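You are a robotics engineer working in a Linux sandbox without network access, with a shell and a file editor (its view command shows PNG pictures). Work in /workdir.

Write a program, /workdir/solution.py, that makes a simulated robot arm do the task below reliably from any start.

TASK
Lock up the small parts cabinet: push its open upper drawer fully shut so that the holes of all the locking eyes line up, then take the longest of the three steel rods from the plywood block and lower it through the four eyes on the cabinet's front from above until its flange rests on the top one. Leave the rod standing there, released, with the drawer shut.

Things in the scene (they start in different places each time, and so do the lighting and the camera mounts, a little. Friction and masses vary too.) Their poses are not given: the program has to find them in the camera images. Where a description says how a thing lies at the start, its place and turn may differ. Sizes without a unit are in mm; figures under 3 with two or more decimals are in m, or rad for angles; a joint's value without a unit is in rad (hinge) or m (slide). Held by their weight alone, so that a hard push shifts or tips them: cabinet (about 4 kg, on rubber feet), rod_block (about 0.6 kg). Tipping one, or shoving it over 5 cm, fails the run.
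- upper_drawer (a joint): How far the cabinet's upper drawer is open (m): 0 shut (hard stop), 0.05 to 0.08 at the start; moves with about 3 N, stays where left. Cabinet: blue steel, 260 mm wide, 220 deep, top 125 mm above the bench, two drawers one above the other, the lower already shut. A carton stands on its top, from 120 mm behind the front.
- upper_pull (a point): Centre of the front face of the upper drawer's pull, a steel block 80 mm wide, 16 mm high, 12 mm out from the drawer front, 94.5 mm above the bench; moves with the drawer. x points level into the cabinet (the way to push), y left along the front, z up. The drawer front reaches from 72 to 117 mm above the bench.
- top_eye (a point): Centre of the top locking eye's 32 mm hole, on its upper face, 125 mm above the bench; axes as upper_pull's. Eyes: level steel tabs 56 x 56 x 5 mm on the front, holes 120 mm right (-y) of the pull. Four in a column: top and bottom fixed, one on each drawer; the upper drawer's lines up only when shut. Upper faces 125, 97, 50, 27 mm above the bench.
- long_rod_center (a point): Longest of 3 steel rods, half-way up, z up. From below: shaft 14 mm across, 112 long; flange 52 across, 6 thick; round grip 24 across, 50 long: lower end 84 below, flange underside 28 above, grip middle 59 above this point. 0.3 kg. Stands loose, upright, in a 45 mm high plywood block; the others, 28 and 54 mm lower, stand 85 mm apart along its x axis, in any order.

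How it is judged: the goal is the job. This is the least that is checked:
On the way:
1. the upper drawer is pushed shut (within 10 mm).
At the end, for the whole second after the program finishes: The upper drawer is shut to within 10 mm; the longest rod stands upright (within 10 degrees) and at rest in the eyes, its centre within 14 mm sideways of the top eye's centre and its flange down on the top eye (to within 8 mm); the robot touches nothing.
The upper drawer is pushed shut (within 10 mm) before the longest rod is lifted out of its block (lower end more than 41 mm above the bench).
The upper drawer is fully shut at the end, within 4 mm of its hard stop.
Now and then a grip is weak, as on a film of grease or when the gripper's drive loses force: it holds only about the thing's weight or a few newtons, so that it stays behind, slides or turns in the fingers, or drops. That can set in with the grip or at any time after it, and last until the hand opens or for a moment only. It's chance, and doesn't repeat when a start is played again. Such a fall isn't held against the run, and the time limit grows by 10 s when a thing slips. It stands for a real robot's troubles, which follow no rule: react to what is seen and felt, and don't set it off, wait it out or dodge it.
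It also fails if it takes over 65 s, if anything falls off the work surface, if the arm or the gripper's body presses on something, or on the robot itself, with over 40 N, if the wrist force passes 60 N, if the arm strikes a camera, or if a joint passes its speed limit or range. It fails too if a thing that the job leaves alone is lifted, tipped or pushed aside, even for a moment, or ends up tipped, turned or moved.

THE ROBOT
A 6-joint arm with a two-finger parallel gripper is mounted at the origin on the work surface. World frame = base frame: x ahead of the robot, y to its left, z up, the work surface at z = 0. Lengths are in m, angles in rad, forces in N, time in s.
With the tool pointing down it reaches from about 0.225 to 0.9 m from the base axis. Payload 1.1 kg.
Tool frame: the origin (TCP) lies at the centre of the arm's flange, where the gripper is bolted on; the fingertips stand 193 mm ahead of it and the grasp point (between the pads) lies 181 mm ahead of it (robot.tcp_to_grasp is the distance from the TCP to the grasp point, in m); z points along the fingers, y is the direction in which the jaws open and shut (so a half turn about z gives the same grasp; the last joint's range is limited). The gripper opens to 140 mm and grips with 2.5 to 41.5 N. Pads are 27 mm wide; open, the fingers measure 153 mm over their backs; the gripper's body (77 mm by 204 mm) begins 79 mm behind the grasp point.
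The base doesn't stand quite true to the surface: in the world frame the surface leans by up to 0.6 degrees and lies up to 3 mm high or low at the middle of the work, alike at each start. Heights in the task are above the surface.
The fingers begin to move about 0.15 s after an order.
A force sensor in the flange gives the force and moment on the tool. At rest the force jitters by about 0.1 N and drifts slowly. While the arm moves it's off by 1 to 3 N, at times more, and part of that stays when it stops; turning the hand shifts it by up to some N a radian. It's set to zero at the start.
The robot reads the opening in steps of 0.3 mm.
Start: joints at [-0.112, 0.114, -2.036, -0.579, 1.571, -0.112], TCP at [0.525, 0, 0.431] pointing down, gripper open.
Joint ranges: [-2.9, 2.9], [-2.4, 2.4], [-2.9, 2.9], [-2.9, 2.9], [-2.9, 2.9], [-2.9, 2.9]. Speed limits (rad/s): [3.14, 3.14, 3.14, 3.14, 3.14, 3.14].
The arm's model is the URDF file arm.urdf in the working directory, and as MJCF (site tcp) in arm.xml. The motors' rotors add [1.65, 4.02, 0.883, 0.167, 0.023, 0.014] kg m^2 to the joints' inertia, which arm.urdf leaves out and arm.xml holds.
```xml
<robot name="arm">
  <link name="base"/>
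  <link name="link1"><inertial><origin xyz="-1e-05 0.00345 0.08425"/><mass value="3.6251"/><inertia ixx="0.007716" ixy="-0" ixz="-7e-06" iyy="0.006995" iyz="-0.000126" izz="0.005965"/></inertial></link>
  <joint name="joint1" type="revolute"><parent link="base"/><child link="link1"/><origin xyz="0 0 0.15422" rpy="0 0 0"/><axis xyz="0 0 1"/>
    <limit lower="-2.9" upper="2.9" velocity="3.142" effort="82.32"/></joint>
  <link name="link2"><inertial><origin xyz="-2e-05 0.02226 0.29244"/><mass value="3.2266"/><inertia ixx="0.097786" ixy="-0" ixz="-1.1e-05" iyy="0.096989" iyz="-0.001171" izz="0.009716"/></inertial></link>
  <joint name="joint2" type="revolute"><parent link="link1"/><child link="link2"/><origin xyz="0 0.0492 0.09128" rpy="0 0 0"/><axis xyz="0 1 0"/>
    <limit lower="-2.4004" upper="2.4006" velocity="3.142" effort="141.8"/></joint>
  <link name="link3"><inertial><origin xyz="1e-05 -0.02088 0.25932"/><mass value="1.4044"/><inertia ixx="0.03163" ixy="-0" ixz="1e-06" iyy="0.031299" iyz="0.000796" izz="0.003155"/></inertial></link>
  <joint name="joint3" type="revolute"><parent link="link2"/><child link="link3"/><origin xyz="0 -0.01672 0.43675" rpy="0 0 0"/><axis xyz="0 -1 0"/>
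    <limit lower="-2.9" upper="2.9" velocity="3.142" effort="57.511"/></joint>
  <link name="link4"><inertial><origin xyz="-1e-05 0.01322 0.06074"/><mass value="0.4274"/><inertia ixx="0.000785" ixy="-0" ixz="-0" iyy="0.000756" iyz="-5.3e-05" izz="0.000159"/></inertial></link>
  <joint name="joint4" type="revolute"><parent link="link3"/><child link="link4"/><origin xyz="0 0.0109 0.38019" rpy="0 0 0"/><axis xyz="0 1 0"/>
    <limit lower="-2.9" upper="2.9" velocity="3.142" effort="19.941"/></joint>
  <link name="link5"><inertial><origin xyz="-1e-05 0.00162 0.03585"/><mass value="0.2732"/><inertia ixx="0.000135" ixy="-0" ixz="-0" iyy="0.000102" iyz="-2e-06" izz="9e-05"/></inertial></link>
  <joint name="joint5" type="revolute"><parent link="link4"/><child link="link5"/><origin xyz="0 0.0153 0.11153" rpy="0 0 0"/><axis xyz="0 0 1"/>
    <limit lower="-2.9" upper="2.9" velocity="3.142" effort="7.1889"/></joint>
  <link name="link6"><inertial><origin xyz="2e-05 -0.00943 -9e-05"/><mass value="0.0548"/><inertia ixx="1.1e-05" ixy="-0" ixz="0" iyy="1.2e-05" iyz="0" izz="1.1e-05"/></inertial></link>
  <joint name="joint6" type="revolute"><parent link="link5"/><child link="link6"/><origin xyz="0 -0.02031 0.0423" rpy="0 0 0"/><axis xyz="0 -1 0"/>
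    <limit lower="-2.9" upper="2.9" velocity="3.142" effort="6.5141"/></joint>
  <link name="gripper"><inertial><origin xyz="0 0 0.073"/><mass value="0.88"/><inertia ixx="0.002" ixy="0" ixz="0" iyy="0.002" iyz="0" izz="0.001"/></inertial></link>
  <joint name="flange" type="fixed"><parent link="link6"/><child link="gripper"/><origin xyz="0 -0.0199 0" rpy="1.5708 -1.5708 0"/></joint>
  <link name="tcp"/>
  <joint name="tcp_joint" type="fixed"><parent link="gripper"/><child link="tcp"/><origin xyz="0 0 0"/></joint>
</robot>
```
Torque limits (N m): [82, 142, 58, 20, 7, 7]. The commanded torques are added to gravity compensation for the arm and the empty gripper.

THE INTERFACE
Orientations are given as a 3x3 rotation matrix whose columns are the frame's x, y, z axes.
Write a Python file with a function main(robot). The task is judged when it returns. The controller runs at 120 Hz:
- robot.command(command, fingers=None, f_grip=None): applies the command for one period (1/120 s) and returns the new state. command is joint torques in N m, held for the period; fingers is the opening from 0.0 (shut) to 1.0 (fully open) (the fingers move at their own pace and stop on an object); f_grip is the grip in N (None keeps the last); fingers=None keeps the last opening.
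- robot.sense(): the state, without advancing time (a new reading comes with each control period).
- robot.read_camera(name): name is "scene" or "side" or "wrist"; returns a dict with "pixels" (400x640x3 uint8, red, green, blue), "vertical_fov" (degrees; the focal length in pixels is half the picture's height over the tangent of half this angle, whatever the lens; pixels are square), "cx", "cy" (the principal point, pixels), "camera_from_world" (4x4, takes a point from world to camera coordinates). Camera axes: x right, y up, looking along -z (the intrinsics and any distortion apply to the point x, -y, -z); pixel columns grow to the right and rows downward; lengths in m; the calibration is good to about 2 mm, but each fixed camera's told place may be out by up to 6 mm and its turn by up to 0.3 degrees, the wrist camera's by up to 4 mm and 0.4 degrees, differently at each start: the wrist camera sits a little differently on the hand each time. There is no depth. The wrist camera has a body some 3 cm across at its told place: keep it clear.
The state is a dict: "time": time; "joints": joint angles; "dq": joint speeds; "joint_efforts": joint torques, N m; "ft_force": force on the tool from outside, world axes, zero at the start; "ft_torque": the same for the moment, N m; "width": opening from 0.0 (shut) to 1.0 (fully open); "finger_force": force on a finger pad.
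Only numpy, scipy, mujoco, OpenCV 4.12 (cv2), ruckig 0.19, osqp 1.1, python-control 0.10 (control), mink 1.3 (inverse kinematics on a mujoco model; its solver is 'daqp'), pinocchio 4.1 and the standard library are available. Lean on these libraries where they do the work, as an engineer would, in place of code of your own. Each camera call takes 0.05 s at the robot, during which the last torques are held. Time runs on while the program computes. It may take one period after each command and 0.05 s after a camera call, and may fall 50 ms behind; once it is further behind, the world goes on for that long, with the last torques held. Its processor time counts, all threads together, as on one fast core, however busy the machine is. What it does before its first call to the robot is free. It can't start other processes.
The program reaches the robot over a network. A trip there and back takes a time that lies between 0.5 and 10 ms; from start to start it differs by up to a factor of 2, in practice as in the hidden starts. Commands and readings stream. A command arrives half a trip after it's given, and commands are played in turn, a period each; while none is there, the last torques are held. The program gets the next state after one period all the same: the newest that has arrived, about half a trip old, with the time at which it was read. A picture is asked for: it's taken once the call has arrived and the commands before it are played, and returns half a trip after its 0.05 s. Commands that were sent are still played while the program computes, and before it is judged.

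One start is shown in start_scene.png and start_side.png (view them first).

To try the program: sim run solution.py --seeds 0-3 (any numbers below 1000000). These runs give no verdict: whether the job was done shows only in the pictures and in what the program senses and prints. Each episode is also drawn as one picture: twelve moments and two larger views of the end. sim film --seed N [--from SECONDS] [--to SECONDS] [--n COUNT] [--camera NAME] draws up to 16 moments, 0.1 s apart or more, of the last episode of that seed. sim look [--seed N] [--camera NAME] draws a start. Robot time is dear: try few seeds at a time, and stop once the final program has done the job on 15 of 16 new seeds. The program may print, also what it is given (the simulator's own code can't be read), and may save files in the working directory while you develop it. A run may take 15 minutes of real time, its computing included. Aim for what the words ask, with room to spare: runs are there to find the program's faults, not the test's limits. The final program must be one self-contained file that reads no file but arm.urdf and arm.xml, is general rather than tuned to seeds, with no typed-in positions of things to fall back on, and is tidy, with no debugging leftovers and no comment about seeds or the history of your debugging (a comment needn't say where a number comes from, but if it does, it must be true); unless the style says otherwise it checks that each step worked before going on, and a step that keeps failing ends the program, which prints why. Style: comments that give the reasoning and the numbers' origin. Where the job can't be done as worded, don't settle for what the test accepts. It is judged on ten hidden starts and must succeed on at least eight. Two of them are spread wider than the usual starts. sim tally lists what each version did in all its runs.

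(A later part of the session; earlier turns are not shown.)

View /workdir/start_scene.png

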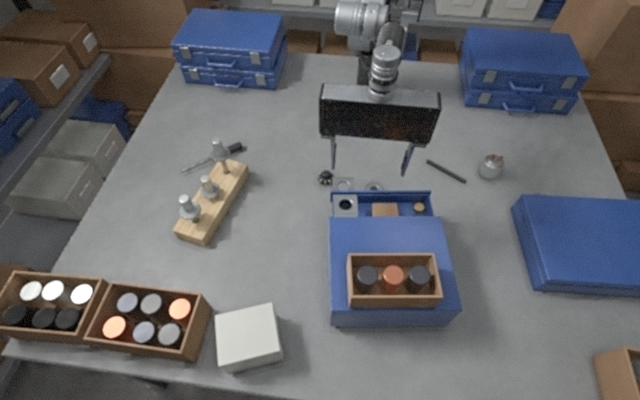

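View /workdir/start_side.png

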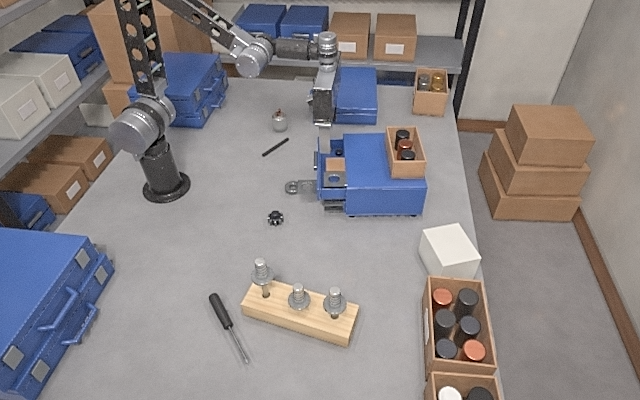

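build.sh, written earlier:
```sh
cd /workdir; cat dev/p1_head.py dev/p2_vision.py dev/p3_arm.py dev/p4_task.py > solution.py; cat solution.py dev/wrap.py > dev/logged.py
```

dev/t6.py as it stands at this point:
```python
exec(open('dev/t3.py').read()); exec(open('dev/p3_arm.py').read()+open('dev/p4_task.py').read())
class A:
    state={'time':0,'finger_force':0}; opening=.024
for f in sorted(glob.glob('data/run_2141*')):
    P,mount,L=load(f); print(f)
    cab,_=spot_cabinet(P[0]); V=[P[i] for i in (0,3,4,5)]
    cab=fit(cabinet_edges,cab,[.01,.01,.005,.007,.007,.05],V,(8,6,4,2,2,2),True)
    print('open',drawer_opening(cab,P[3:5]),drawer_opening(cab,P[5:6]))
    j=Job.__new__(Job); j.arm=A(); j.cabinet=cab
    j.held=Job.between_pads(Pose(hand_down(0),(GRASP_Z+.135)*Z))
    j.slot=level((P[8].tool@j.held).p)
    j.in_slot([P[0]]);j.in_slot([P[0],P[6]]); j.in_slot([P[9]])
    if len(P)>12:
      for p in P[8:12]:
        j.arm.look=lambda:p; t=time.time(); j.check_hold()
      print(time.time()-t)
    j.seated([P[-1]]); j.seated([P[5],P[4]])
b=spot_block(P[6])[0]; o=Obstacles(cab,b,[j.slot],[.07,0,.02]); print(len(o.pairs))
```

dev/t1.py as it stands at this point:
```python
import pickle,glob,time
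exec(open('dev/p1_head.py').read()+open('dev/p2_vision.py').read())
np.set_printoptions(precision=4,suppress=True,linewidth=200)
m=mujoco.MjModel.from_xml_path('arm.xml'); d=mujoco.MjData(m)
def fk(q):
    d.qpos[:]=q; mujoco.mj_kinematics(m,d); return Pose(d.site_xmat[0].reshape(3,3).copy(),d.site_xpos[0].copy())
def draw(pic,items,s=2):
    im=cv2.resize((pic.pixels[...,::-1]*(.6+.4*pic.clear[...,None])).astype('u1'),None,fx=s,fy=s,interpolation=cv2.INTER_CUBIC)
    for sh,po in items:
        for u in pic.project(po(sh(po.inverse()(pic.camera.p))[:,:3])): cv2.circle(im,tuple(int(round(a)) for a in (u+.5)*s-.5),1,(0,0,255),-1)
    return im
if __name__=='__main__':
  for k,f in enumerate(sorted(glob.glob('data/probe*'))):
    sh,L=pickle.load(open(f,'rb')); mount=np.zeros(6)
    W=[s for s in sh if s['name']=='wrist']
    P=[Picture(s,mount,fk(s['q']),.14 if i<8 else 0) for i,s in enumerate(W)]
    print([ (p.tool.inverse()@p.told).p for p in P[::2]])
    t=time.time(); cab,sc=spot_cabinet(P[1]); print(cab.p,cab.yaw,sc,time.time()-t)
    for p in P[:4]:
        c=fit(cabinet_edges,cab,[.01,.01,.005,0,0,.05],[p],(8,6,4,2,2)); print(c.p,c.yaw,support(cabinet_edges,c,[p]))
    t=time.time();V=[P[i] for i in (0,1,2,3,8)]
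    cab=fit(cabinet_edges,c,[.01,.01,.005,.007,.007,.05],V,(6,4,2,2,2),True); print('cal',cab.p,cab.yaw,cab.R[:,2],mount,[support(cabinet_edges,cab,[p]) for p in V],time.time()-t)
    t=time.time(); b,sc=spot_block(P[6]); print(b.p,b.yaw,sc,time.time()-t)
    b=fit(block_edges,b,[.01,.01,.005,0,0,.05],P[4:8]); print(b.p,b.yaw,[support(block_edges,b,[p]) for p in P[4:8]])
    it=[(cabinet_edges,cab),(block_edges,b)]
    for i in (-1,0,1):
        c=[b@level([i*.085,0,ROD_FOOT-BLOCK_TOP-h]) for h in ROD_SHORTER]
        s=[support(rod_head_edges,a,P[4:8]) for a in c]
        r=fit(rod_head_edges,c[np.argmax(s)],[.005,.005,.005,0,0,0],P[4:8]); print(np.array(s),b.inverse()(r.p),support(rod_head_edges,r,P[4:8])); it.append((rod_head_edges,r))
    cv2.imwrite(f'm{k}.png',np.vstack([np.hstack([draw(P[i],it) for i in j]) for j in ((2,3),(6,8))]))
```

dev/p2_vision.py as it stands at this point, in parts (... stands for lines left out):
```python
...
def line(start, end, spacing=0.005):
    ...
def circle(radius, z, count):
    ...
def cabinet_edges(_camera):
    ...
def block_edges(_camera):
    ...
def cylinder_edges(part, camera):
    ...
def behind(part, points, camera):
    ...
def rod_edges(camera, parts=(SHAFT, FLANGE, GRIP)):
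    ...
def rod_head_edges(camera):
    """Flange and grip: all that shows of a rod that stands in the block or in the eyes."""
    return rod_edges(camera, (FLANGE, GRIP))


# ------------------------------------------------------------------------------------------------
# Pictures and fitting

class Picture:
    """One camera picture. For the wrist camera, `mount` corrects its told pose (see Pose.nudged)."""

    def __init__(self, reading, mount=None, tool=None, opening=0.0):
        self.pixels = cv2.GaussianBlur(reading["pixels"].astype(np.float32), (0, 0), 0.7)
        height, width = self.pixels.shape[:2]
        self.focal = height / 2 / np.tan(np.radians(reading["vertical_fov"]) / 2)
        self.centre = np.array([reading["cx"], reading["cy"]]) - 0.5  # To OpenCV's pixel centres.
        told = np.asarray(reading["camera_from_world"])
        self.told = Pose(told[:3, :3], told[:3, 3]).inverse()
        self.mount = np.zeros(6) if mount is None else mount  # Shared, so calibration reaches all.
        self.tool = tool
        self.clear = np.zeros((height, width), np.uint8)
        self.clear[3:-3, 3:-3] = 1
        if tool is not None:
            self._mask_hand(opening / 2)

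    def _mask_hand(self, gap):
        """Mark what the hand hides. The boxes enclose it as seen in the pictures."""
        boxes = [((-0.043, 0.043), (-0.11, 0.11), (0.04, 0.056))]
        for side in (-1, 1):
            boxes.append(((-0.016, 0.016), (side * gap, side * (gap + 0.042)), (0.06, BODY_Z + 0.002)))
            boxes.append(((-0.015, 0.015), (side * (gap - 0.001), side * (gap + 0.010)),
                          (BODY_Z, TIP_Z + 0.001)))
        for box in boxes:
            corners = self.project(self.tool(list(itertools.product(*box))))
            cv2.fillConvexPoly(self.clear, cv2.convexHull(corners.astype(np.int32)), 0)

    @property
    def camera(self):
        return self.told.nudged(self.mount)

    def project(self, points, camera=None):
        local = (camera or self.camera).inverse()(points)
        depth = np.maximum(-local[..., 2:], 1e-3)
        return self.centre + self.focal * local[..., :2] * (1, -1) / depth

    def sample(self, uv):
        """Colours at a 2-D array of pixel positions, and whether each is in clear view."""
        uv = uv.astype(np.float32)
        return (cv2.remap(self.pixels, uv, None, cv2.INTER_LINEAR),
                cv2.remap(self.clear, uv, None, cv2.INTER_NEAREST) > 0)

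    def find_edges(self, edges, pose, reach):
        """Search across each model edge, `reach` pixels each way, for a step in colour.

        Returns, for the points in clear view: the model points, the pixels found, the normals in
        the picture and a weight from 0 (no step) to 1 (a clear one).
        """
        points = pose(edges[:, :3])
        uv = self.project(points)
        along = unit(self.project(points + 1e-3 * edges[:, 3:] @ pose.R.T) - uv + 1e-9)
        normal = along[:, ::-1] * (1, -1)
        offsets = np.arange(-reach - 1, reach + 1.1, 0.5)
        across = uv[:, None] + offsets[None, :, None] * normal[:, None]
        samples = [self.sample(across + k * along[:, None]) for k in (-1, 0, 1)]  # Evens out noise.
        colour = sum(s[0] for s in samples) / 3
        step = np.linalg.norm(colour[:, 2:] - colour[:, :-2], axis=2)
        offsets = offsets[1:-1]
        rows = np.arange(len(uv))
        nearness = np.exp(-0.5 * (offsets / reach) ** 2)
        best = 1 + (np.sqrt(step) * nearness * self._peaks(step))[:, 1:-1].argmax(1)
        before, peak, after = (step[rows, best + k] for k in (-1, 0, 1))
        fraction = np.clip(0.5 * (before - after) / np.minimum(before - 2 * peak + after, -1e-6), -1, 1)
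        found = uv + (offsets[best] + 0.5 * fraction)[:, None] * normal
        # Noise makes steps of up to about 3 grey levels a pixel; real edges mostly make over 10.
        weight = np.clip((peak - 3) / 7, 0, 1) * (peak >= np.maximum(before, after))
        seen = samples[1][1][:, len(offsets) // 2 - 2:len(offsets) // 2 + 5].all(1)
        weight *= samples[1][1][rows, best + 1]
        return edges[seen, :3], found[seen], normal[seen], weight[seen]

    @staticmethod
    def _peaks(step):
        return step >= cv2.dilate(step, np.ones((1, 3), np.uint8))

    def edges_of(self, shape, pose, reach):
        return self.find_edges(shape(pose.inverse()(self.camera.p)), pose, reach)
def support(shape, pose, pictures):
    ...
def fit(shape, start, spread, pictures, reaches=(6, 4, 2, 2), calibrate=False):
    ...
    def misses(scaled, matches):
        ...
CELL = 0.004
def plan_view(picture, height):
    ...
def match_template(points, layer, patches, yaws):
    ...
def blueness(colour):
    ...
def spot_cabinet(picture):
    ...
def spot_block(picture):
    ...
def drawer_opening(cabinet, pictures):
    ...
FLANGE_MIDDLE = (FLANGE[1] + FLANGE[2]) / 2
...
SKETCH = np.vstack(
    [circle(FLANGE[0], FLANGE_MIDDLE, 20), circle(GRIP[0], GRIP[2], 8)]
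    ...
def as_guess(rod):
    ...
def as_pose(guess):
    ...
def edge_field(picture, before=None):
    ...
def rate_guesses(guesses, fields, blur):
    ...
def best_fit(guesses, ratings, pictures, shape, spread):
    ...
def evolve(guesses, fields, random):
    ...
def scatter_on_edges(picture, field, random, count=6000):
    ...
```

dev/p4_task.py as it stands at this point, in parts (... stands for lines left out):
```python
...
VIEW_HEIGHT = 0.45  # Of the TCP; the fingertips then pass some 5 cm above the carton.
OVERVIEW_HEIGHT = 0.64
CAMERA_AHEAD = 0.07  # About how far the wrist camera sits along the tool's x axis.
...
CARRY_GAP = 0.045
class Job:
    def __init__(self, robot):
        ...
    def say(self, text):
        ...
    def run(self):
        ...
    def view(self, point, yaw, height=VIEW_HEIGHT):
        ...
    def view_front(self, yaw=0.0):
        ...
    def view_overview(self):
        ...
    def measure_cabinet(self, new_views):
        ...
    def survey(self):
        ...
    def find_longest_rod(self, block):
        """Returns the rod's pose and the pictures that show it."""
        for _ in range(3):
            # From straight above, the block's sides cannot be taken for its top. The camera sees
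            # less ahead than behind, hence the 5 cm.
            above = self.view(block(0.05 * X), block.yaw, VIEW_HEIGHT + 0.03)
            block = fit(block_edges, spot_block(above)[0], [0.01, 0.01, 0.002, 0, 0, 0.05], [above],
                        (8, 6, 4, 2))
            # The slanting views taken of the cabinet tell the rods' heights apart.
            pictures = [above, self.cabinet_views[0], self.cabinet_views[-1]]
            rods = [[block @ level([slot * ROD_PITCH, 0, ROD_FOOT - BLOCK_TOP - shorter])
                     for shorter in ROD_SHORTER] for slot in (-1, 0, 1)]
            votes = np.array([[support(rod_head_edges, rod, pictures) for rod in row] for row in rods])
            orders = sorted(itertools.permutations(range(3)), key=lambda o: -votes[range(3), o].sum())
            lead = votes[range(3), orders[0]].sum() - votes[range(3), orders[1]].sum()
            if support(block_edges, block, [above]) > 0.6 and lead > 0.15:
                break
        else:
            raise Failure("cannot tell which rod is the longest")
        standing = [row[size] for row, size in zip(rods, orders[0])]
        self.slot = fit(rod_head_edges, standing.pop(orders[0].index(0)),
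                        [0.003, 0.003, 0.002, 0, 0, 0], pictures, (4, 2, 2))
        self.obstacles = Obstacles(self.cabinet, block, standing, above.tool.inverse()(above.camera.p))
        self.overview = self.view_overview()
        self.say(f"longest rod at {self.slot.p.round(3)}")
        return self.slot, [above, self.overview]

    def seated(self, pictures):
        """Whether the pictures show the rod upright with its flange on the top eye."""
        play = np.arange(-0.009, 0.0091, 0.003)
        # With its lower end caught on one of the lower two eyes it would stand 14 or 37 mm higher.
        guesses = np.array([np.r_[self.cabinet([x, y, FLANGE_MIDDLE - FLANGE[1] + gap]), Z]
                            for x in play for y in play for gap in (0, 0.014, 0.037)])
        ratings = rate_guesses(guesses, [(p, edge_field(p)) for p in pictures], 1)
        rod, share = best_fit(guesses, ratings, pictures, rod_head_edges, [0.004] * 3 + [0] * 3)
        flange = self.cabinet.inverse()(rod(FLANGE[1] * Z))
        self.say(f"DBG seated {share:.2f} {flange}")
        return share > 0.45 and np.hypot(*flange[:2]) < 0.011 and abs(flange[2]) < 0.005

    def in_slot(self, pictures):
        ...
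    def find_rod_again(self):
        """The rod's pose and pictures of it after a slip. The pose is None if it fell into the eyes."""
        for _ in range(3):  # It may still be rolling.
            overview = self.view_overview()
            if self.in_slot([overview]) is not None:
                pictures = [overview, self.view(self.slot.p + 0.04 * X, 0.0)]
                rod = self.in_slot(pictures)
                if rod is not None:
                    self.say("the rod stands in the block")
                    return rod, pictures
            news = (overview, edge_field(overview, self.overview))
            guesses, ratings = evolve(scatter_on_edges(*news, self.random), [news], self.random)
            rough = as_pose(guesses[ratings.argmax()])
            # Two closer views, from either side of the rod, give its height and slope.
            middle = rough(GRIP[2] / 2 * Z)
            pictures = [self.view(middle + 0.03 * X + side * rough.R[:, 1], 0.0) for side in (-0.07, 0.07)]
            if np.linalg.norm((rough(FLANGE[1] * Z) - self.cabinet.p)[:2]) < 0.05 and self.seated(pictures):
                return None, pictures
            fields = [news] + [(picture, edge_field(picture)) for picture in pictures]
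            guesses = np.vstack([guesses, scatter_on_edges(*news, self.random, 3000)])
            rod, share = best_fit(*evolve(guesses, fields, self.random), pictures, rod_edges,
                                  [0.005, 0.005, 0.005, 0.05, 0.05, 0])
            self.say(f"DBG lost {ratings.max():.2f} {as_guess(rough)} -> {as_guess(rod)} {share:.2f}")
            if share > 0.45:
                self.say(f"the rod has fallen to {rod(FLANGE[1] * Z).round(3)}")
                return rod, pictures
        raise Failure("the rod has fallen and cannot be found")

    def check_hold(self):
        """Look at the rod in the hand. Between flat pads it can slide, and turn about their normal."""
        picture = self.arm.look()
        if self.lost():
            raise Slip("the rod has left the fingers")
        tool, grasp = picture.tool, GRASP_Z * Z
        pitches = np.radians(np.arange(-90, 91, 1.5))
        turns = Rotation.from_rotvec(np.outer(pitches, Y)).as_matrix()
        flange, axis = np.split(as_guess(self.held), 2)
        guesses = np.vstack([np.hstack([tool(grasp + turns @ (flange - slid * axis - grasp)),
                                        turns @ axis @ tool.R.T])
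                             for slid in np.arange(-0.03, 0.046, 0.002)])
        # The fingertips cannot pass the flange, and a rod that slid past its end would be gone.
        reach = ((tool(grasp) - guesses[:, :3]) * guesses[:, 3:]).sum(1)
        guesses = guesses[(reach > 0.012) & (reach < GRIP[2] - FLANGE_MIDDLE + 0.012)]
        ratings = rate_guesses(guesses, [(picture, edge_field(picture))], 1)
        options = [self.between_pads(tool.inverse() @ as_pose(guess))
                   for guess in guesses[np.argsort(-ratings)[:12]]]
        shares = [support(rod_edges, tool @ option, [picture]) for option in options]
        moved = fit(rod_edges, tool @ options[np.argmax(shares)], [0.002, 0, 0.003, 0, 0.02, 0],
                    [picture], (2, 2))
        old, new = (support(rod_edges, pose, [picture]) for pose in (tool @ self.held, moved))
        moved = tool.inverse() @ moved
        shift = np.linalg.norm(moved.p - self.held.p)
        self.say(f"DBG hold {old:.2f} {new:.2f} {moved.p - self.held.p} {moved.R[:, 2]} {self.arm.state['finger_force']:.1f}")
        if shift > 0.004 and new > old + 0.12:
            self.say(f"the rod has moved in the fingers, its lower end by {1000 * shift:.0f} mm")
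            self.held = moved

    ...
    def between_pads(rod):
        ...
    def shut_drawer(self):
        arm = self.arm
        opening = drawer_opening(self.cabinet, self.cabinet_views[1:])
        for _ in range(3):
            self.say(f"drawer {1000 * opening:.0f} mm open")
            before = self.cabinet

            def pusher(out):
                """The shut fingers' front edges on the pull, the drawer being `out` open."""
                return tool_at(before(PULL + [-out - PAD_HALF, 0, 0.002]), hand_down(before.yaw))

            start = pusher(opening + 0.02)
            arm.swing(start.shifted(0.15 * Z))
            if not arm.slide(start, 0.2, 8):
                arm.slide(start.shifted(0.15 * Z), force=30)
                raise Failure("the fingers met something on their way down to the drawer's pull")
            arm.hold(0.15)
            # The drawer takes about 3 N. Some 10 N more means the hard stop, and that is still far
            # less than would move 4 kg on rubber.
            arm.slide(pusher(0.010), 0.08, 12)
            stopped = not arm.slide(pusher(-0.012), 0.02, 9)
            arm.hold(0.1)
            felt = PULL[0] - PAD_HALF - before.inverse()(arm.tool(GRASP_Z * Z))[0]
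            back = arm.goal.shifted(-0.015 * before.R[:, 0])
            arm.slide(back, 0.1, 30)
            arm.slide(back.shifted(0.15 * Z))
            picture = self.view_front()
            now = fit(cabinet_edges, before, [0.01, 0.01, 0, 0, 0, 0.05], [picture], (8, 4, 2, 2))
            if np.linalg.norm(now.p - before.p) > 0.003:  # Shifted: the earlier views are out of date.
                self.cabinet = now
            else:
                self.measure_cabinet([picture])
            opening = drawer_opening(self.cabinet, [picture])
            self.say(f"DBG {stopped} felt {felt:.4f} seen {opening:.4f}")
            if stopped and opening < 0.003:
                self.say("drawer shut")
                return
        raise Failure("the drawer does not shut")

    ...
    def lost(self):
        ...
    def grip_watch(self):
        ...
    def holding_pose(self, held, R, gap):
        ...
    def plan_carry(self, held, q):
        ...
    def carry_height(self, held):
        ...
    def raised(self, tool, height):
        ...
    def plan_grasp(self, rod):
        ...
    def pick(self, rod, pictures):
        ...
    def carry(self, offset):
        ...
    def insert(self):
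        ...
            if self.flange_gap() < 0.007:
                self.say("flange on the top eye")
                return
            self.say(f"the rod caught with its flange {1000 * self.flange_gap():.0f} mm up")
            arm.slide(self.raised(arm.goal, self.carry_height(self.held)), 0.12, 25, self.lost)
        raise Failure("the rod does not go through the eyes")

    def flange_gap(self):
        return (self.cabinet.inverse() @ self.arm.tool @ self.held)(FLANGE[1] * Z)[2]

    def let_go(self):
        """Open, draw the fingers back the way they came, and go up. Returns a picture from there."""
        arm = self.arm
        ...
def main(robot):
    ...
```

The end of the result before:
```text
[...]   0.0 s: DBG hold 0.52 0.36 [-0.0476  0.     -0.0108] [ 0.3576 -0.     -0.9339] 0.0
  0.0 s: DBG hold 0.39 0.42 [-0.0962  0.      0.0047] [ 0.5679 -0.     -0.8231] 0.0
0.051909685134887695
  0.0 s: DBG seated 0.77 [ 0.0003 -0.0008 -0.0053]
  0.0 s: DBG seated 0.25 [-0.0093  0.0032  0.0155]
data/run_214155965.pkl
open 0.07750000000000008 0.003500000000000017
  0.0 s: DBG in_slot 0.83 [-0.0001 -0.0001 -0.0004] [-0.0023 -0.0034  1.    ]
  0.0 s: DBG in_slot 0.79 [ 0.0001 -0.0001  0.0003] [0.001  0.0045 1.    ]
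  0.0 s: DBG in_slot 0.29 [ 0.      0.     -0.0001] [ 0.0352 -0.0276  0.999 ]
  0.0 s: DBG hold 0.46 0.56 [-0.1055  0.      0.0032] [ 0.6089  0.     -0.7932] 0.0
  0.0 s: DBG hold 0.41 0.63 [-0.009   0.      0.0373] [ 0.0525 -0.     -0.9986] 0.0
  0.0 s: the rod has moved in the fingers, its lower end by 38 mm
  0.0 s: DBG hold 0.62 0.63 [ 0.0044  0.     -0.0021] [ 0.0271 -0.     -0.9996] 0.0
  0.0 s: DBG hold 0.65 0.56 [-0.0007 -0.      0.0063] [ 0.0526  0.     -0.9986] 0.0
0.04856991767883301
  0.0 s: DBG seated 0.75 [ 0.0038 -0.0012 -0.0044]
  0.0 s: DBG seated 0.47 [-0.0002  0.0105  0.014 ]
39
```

```bash
cd /workdir; cat > dev/t7.py <<'E'
exec(open('dev/t3.py').read()); exec(open('dev/p3_arm.py').read()+open('dev/p4_task.py').read())
def rims(c):
    e=rod_edges(c); e=e[np.abs(e[:,5])<.5]
    return e[np.abs(e[:,2]-.118)+(np.hypot(e[:,0],e[:,1])>.02)>1e-4]
ims=[]
for f in sorted(glob.glob('data/run_2141*')):
    P,mount,L=load(f); print(f)
    if len(P)<13: continue
    cab,_=spot_cabinet(P[0]); V=[P[i] for i in (0,3,4,5)]
    cab=fit(cabinet_edges,cab,[.01,.01,.005,.007,.007,.05],V,(8,6,4,2,2,2),True)
    held=Job.between_pads(Pose(hand_down(0),(GRASP_Z+.135)*Z))
    held=P[8].tool.inverse()@fit(rims,P[8].tool@held,[.002,.001,.002,0,0,0],[P[8]],(3,2,2)); print(held.p)
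    S=np.arange(-.004,.046,.002)
    for p in P[8:12]:
        s=np.array([support(rims,p.tool@held@level(-z*Z),[p]) for z in S])
        print(round(S[s.argmax()]*1000),(100*s).astype(int))
    ims.append(draw(P[10],[(rims,P[10].tool@held)],3)[500:1000,820:1090])
cv2.imwrite('m0.png',np.hstack(ims))
E
python dev/t7.py
```

View /workdir/m0.png

```text
data/run_214121464.pkl
[-0.0006 -0.0001  0.3172]
0 [50 54 63 52 36 25 26 19 20 12 19 21 21 20 13 23 19 22 14 20 20 22 22 17 19]
0 [63 60 65 52 33 26 29 23 28 25 29 28 26 26 19 26 24 27 20 25 25 30 31 25 27]
0 [50 49 59 51 39 36 43 45 42 33 38 40 43 48 38 37 34 43 36 42 43 44 40 35 33]
0 [43 51 55 33 29 31 34 34 21 24 29 25 31 27 35 32 34 36 36 33 33 38 35 36 43]
data/run_214121831.pkl
[-0.0007 -0.0003  0.3165]
0 [48 57 68 56 45 37 34 30 26 23 16 25 20 25 23 28 27 26 27 26 30 26 29 33 21]
0 [59 64 71 62 46 34 30 29 24 26 22 31 24 24 25 31 35 32 31 30 38 35 40 37 27]
-2 [66 67 67 65 56 43 45 43 43 46 45 54 49 48 42 42 42 42 42 43 44 37 39 40 34]
2 [48 41 51 54 51 41 45 49 44 43 34 37 30 27 27 35 34 32 30 29 35 33 36 38 33]
data/run_214122126.pkl
[-0.0005 -0.0002  0.3172]
0 [48 50 58 46 35 19 20 19 18 11 15 21 21 21 19 23 27 28 22 24 29 32 27 22 24]
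0 [59 60 68 44 32 21 27 24 24 18 24 27 27 26 22 26 26 29 23 26 33 35 36 29 29]
0 [50 58 74 59 33 31 35 27 29 24 26 28 31 30 31 41 38 38 34 34 37 37 35 30 28]
26 [33 29 42 42 36 32 38 37 41 34 33 38 41 37 37 42 37 34 27 32 36 38 37 30 36]
data/run_214126362.pkl
data/run_214147188.pkl
[-0.0003 -0.0001  0.3165]
0 [53 46 68 57 37 27 29 18 24 17 24 22 19 21 19 21 18 22 19 22 21 30 32 21 22]
0 [61 58 77 55 39 26 28 18 24 20 29 26 22 20 20 24 20 25 23 29 27 35 40 30 32]
0 [60 57 72 58 36 31 41 32 40 26 30 33 32 39 35 39 33 31 31 37 30 34 36 25 24]
2 [42 32 40 58 49 40 42 27 30 23 27 25 23 26 28 35 34 35 29 30 30 38 40 31 31]
data/run_214148414.pkl
[-0.0008  0.0002  0.3175]
0 [55 61 67 58 38 33 32 27 27 22 22 30 27 32 25 27 29 28 24 24 27 24 32 27 20]
10 [36 47 46 40 41 53 67 69 57 50 43 31 30 28 23 28 26 33 28 31 34 39 35 33 37]
10 [26 39 48 51 47 48 55 64 58 53 49 44 48 48 43 43 37 41 33 38 38 38 36 32 32]
14 [24 31 37 44 44 39 36 36 44 58 57 51 49 45 41 45 37 44 41 47 45 53 53 53 54]
data/run_214152917.pkl
[-0.001   0.0001  0.3172]
0 [37 51 55 38 25 22 24 18 22 12 20 18 18 17 18 21 15 17 11 23 22 18 22 15 18]
0 [54 63 63 41 25 22 29 24 29 19 26 26 27 21 16 22 16 21 18 25 26 25 27 23 25]
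0 [46 57 61 47 39 38 46 36 37 28 35 31 31 36 40 44 37 35 25 34 36 33 37 31 27]
0 [27 33 52 39 33 29 37 30 29 15 24 23 23 25 25 30 28 33 26 31 31 30 37 33 32]
data/run_214155965.pkl
[-0.0001 -0.0004  0.3155]
0 [36 47 61 50 57 46 32 26 34 31 35 26 31 29 25 29 22 34 30 32 31 34 33 32 37]
30 [26 29 28 22 18 23 21 19 26 33 39 45 48 50 53 59 58 65 58 51 51 53 46 42 41]
30 [14 21 27 25 23 27 22 20 23 31 38 40 42 42 48 52 59 64 61 52 53 53 51 45 50]
36 [20 26 29 27 23 23 23 24 28 35 39 45 46 43 41 40 41 49 52 54 54 50 44 44 42]
```

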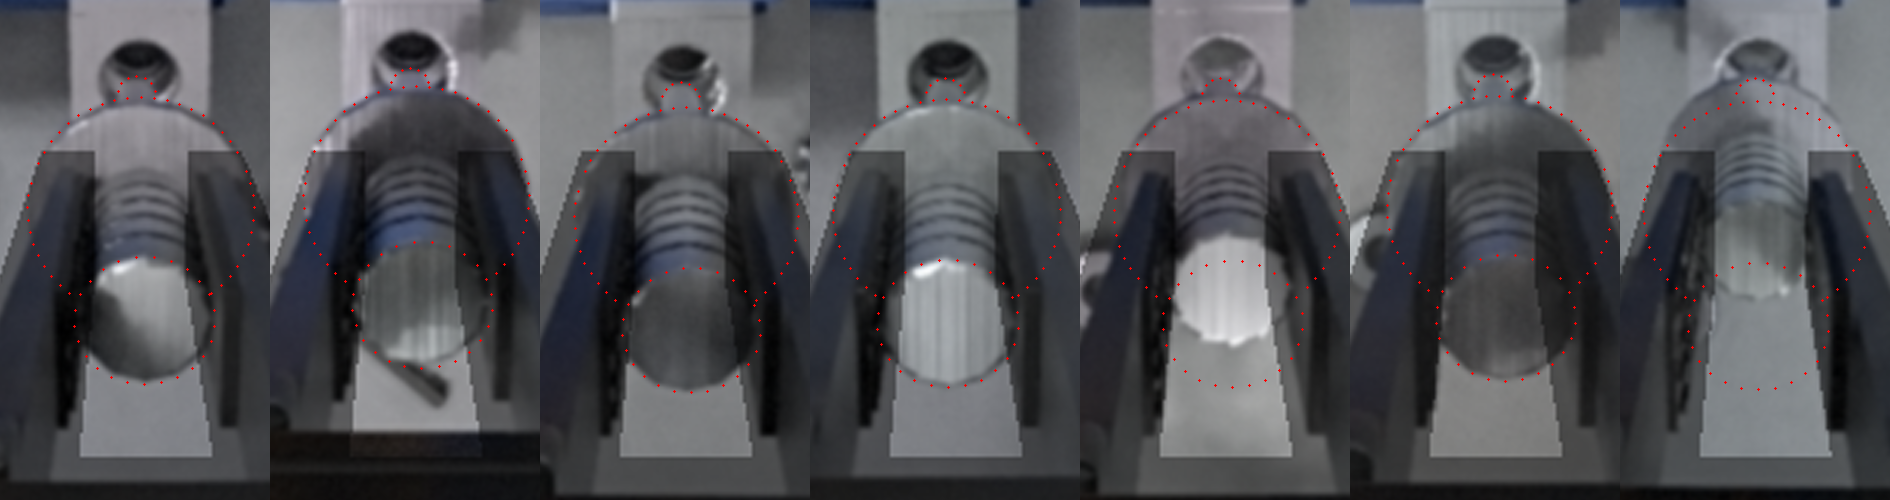

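```bash
cd /workdir; python - <<'E'
s=open('dev/p2_vision.py').read()
s=s.replace('''    return rod_edges(camera, (FLANGE, GRIP))
''','''    return rod_edges(camera, (FLANGE, GRIP))


def held_edges(camera, parts=(SHAFT, FLANGE, GRIP)):
    """Without the grip's sides and root, which the fingers and the grip's grooves would mimic."""
    edges = rod_edges(camera, parts)
    on_grip = np.isclose(np.hypot(edges[:, 0], edges[:, 1]), GRIP[0])
    return edges[~on_grip | np.isclose(edges[:, 2], GRIP[2])]
''')
open('dev/p2_vision.py','w').write(s)
s=open('dev/p4_task.py').read()
a=s.index('    def check_hold'); b=s.index('    @staticmethod')
s=s[:a]+'''    def check_hold(self, parts=(SHAFT, FLANGE, GRIP)):
        """Look at the rod in the hand and bring `held` up to date.

        Between flat pads it can slide along its axis, and swing towards hanging plumb.
        """
        picture = self.arm.look()
        if self.lost():
            raise Slip("the rod has left the fingers")
        tool, grasp = picture.tool, level(GRASP_Z * Z)
        axis, up = self.held.R[:, 2], tool.R[2]
        to_plumb = wrap(np.arctan2(up[0], up[2]) - np.arctan2(axis[0], axis[2]))
        doubt = 0.06 * abs(axis[0])  # A slanted grip's angle is less sure, and easier to see.
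        swings = 0.02 * np.arange(round((min(to_plumb, 0) - doubt) / 0.02),
                                  round((max(to_plumb, 0) + doubt) / 0.02) + 1)
        # The fingertips cannot pass the flange, and beyond the grip's end there is nothing to hold.
        depth = self.held.inverse()(grasp.p)[2]
        slides = 0.002 * np.arange(round((FLANGE[2] + 0.012 - depth) / 0.002),
                                   round((GRIP[2] + 0.012 - depth) / 0.002))
        swung = [grasp @ Pose(turn(swing * Y), np.zeros(3)) @ grasp.inverse() @ self.held for swing in swings]
        options = [pose.shifted(-slid * pose.R[:, 2]) for pose in swung for slid in slides]
        guesses = np.array([as_guess(tool @ option) for option in options])
        ratings = rate_guesses(guesses, [(picture, edge_field(picture))], 1)

        def share(held):
            return support(lambda camera: held_edges(camera, parts), tool @ held, [picture])

        best = max((options[i] for i in np.argsort(-ratings)[:100]), key=share)
        self.say(f"DBG hold {len(options)} {share(self.held):.2f} {share(best):.2f} {best.p - self.held.p} {best.R[:, 2]} {self.arm.state['finger_force']:.1f}")
        if share(best) > share(self.held) + 0.12:  # Smaller gains come about by chance.
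            self.say(f"the rod's lower end is {1000 * np.linalg.norm(best.p - self.held.p):.0f} mm "
                     "from where it was in the hand")
            self.held = best

'''+s[b:]
a=s.index('            for _ in range(3):\n                gap'); b=s.index('    def flange_gap')
s=s[:a]+'''            # Brisk until 10 mm remain, then slowly until it is felt to bear.
            if arm.slide(arm.goal.shifted((0.010 - self.flange_gap()) * up), 0.07, 6, self.lost):
                arm.slide(arm.goal.shifted(-0.020 * up), 0.02, 5, self.lost)
            if self.lost() or self.flange_gap() > 0.007:  # Stopped early: slid, or caught?
                self.check_hold((FLANGE, GRIP))
            self.say(f"DBG gap {self.flange_gap():.4f}")
            if self.flange_gap() < 0.007:
                self.say("flange on the top eye")
                return
            self.say(f"the rod caught with its flange {1000 * self.flange_gap():.0f} mm up")
            arm.slide(self.raised(arm.goal, self.carry_height(self.held)), 0.12, 25, self.lost)
        raise Failure("the rod does not go through the eyes")

'''+s[b:]
s=s.replace("return share > 0.45 and np.hypot(*flange[:2]) < 0.011 and abs(flange[2]) < 0.005","return share > 0.52 and np.hypot(*flange[:2]) < 0.011 and abs(flange[2]) < 0.007")
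s=s.replace("            felt = PULL[0] - PAD_HALF - before.inverse()(arm.tool(GRASP_Z * Z))[0]\n","            stop = arm.tool(GRASP_Z * Z)\n")
s=s.replace('''            self.say(f"DBG {stopped} felt''','''            felt = PULL[0] - PAD_HALF - self.cabinet.inverse()(stop)[0]
            self.say(f"DBG {stopped} felt''').replace("if stopped and opening < 0.003:","if stopped and felt < 0.003 and opening < 0.005:")
open('dev/p4_task.py','w').write(s)
E
cat > dev/drop.py <<'E'


_cmd=_Rec.command
def _dropping(s,t,fingers=None,f_grip=None):
    st=s.st
    if not hasattr(s,'t0'): s.t0=None; s.delay=np.random.default_rng().uniform(LO,HI); print('drop delay',s.delay)
    if s.t0 is None and st['finger_force']>35 and .15<st['width']<.19: s.t0=st['time']
    if s.t0 is not None and 0<st['time']-s.t0-s.delay<0.25: fingers=.22
    return _cmd(s,t,fingers,f_grip)
_Rec.command=_dropping
LO,HI=1.2,2.6
E
echo 'cat dev/logged.py dev/drop.py > dev/dropper.py' >> dev/build.sh; sh dev/build.sh;  sim run dev/logged.py --seeds 10;  sim run dev/dropper.py --seeds 11-14
```

```text
seed 10: ran (26.91 s, 0.77 s of it while the program computed)
  peaks (forces smoothed over 0.04 s; joint_speed as a share of its limit): {'wrist_N': 11.4, 'joint_speed': 0.64}
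  printed:
      4.9 s: top eye at [0.573 0.021 0.12 ], cabinet turned -0.14 rad
      4.9 s: drawer 67 mm open
     11.4 s: DBG True felt -0.0005 seen 0.0015
     11.4 s: drawer shut
     13.8 s: longest rod at [ 0.581 -0.309  0.   ]
     15.4 s: DBG close 0.70 [ 0.5808 -0.3092  0.1144  0.      0.      1.    ] tool [ 0.  0. -1.]
     18.1 s: rod lifted
     18.2 s: DBG hold 25 0.46 0.70 [ 0.     0.    -0.004] [ 0.0003  0.     -1.    ] 41.0
     18.2 s: the rod's lower end is 4 mm from where it was in the hand
     19.9 s: DBG hold 25 0.52 0.52 [0. 0. 0.] [ 0.0003  0.     -1.    ] 41.0
     22.6 s: DBG gap 0.0035
     22.6 s: flange on the top eye
     24.8 s: DBG seated 0.68 [-0.0009 -0.0007 -0.0039]
     25.6 s: done: the drawer is shut and the rod stands in the eyes
    data/run_214492800.pkl
seed 10 drawn, picture: /workdir/pics/film_14_10.png
1 run
seed 11: ran (42.49 s, 1.97 s of it while the program computed)
  peaks (forces smoothed over 0.04 s; joint_speed as a share of its limit): {'wrist_N': 12.02, 'joint_speed': 0.64}
  printed:
    drop delay 2.076536516310174
      5.0 s: top eye at [ 0.511 -0.069  0.121], cabinet turned -0.19 rad
      5.0 s: drawer 56 mm open
     11.4 s: DBG True felt -0.0002 seen 0.0020
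     11.4 s: drawer shut
     13.8 s: longest rod at [ 0.425 -0.416  0.002]
     15.4 s: DBG close 0.75 [ 0.4253 -0.4157  0.1164  0.      0.      1.    ] tool [ 0.  0. -1.]
     18.1 s: rod lifted
     18.2 s: DBG hold 25 0.60 0.80 [ 0.     0.    -0.004] [ 0.0004  0.     -1.    ] 41.0
     18.2 s: the rod's lower end is 4 mm from where it was in the hand
     19.4 s: the rod has left the fingers
     21.1 s: DBG in_slot 0.14 [-0.     -0.0001  0.0002] [0.0239 0.1128 0.9933]
     23.1 s: DBG lost 0.45 [ 0.4605 -0.2612  0.02   -0.3404 -0.9394  0.0393] -> [ 0.462  -0.2647  0.0147 -0.3097 -0.945   0.1051] 0.44
     24.3 s: DBG in_slot 0.14 [-0.0001 -0.0001  0.0002] [0.0199 0.1138 0.9933]
     26.2 s: DBG lost 0.44 [ 0.4602 -0.2599  0.02   -0.3496 -0.9357  0.0469] -> [ 0.4426 -0.2593  0.0204 -0.4189 -0.8967  0.1428] 0.72
     26.2 s: the rod has fallen to [ 0.444 -0.257  0.02 ]
     29.0 s: DBG close 0.50 [ 0.4433 -0.2595  0.0228 -0.4152 -0.8954  0.1611] tool [ 0.1474  0.3218 -0.9353]
     32.3 s: rod lifted
     32.4 s: DBG hold 1925 0.69 0.63 [-0.0045  0.      0.0073] [-0.8344  0.     -0.5511] 40.9
     34.2 s: DBG hold 175 0.62 0.62 [0. 0. 0.] [-0.866   0.     -0.5001] 40.9
     37.2 s: DBG gap 0.0024
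     37.2 s: flange on the top eye
     40.4 s: DBG seated 0.64 [ 0.0007 -0.0011  0.0007]
     41.2 s: done: the drawer is shut and the rod stands in the eyes
    data/run_214535412.pkl
seed 12: ran (24.47 s, 1.27 s of it while the program computed)
  peaks (forces smoothed over 0.04 s; joint_speed as a share of its limit): {'wrist_N': 10.96, 'joint_speed': 0.64}
  printed:
    drop delay 1.8120649371374427
      4.9 s: top eye at [0.51  0.053 0.125], cabinet turned -0.13 rad
      4.9 s: drawer 62 mm open
     11.3 s: DBG True felt 0.0002 seen 0.0020
     11.3 s: drawer shut
     13.9 s: longest rod at [ 0.533 -0.316  0.003]
     15.5 s: DBG close 0.68 [ 0.5335 -0.3157  0.1185  0.      0.      1.    ] tool [ 0.  0. -1.]
     18.1 s: rod lifted
     18.3 s: DBG hold 25 0.63 0.63 [0. 0. 0.] [ 0.0007  0.     -1.    ] 41.0
     19.2 s: the rod has left the fingers
     20.9 s: DBG in_slot 0.17 [-0.      0.0001  0.0001] [-0.0157  0.1217  0.9924]
     22.8 s: DBG lost 0.34 [ 0.5111 -0.1951  0.0836  0.0075 -0.0258  0.9996] -> [ 0.5212 -0.2273  0.0406 -0.0479 -0.9524  0.301 ] 0.58
     22.8 s: the rod has fallen to [ 0.521 -0.224  0.04 ]
     22.8 s: giving up: the hand cannot get at the rod where it is
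    data/run_214517367.pkl
seed 13: ran (47.68 s, 2.02 s of it while the program computed)
  peaks (forces smoothed over 0.04 s; joint_speed as a share of its limit): {'wrist_N': 10.9, 'joint_speed': 0.64}
  printed:
    drop delay 1.616056944806067
      5.0 s: top eye at [0.596 0.008 0.124], cabinet turned -0.10 rad
      5.0 s: drawer 53 mm open
     11.2 s: DBG True felt 0.0006 seen 0.0020
     11.2 s: drawer shut
     13.7 s: longest rod at [ 0.495 -0.339  0.003]
     15.2 s: DBG close 0.67 [ 0.4957 -0.3386  0.1178  0.      0.      1.    ] tool [ 0.  0. -1.]
     17.9 s: rod lifted
     18.1 s: DBG hold 25 0.65 0.73 [ 0.     0.    -0.002] [ 0.0005  0.     -1.    ] 41.0
     18.6 s: DBG hold 25 0.14 0.14 [0. 0. 0.] [ 0.0005  0.     -1.    ] 0.0
     18.9 s: the rod has left the fingers
     20.6 s: DBG in_slot 0.26 [-0.      0.     -0.0002] [-0.0225  0.0584  0.998 ]
     22.7 s: DBG lost 0.30 [ 0.4918 -0.3659  0.0737 -0.1257  0.3221  0.9383] -> [ 0.5531 -0.4948  0.0247 -0.4147  0.8749  0.2501] 0.63
     22.7 s: the rod has fallen to [ 0.554 -0.497  0.024]
     25.4 s: DBG close 0.55 [ 0.5533 -0.495   0.0245 -0.4186  0.8751  0.2429] tool [ 0.4556 -0.4432 -0.772 ]
     28.7 s: rod lifted
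     28.9 s: DBG hold 1750 0.64 0.69 [-0.0067  0.      0.0053] [-0.5953  0.     -0.8035] 41.0
     31.0 s: DBG hold 125 0.68 0.68 [0. 0. 0.] [-0.6424  0.     -0.7663] 41.0
     33.5 s: DBG hold 125 0.59 0.59 [ 0.0022  0.     -0.0019] [-0.6576  0.     -0.7533] 41.0
     33.5 s: DBG gap 0.0126
     33.5 s: the rod caught with its flange 13 mm up
     35.2 s: DBG hold 125 0.66 0.66 [0. 0. 0.] [-0.6424  0.     -0.7663] 41.0
     37.5 s: DBG hold 125 0.55 0.56 [ 0.0022  0.     -0.0019] [-0.6576  0.     -0.7533] 41.0
     37.5 s: DBG gap 0.0341
     37.5 s: the rod caught with its flange 34 mm up
     39.0 s: DBG hold 125 0.66 0.66 [0. 0. 0.] [-0.6424  0.     -0.7663] 41.0
     39.6 s: DBG hold 125 0.66 0.66 [-0.0022  0.      0.0018] [-0.627  0.    -0.779] 41.0
     42.5 s: DBG gap 0.0023
     42.5 s: flange on the top eye
     45.6 s: DBG seated 0.72 [-0.0004  0.006  -0.0019]
     46.4 s: done: the drawer is shut and the rod stands in the eyes
    data/run_214540534.pkl
seed 14: ran (36.21 s, 2.04 s of it while the program computed)
  peaks (forces smoothed over 0.04 s; joint_speed as a share of its limit): {'wrist_N': 11.61, 'joint_speed': 0.64}
  printed:
    drop delay 2.4389280507605964
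      5.1 s: top eye at [0.569 0.012 0.123], cabinet turned 0.14 rad
      5.1 s: drawer 72 mm open
     11.5 s: DBG True felt 0.0002 seen 0.0035
     11.5 s: drawer shut
     13.8 s: longest rod at [ 0.527 -0.198  0.001]
     15.3 s: DBG close 0.67 [ 0.5266 -0.1977  0.1154  0.      0.      1.    ] tool [ 0.  0. -1.]
     18.0 s: rod lifted
     18.1 s: DBG hold 25 0.45 0.72 [ 0.     0.    -0.006] [ 0.0009  0.     -1.    ] 41.0
     18.1 s: the rod's lower end is 6 mm from where it was in the hand
     19.5 s: DBG hold 25 0.10 0.12 [-0.     0.     0.026] [ 0.0009  0.     -1.    ] 0.0
     19.8 s: the rod has left the fingers
     21.6 s: DBG in_slot 0.27 [ 0.0001 -0.     -0.    ] [0.0692 0.1171 0.9907]
     24.5 s: DBG lost 0.38 [ 0.3847  0.5636  0.0264  0.1192 -0.8639  0.4894] -> [ 0.3849  0.5646  0.0312  0.1977 -0.5561  0.8072] 0.37
     26.7 s: DBG in_slot 0.22 [ 0.0002  0.     -0.0001] [0.0648 0.1064 0.9922]
     29.6 s: DBG lost 0.39 [ 0.3895  0.5521  0.0392  0.1268 -0.8725  0.4718] -> [ 0.3875  0.5513  0.0419  0.1797 -0.6442  0.7435] 0.38
     31.7 s: DBG in_slot 0.22 [ 0.0002  0.     -0.0001] [0.0648 0.1056 0.9923]
     34.6 s: DBG lost 0.38 [ 0.3856  0.555   0.023   0.1675 -0.7797  0.6033] -> [ 0.3855  0.5576  0.0311  0.181  -0.5396  0.8223] 0.39
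     34.6 s: giving up: the rod has fallen and cannot be found
    data/run_214528974.pkl
seed 11 drawn, picture: /workdir/pics/film_18_11.png
seed 12 drawn, picture: /workdir/pics/film_18_12.png
seed 13 drawn, picture: /workdir/pics/film_18_13.png
seed 14 drawn, picture: /workdir/pics/film_18_14.png
4 run
```

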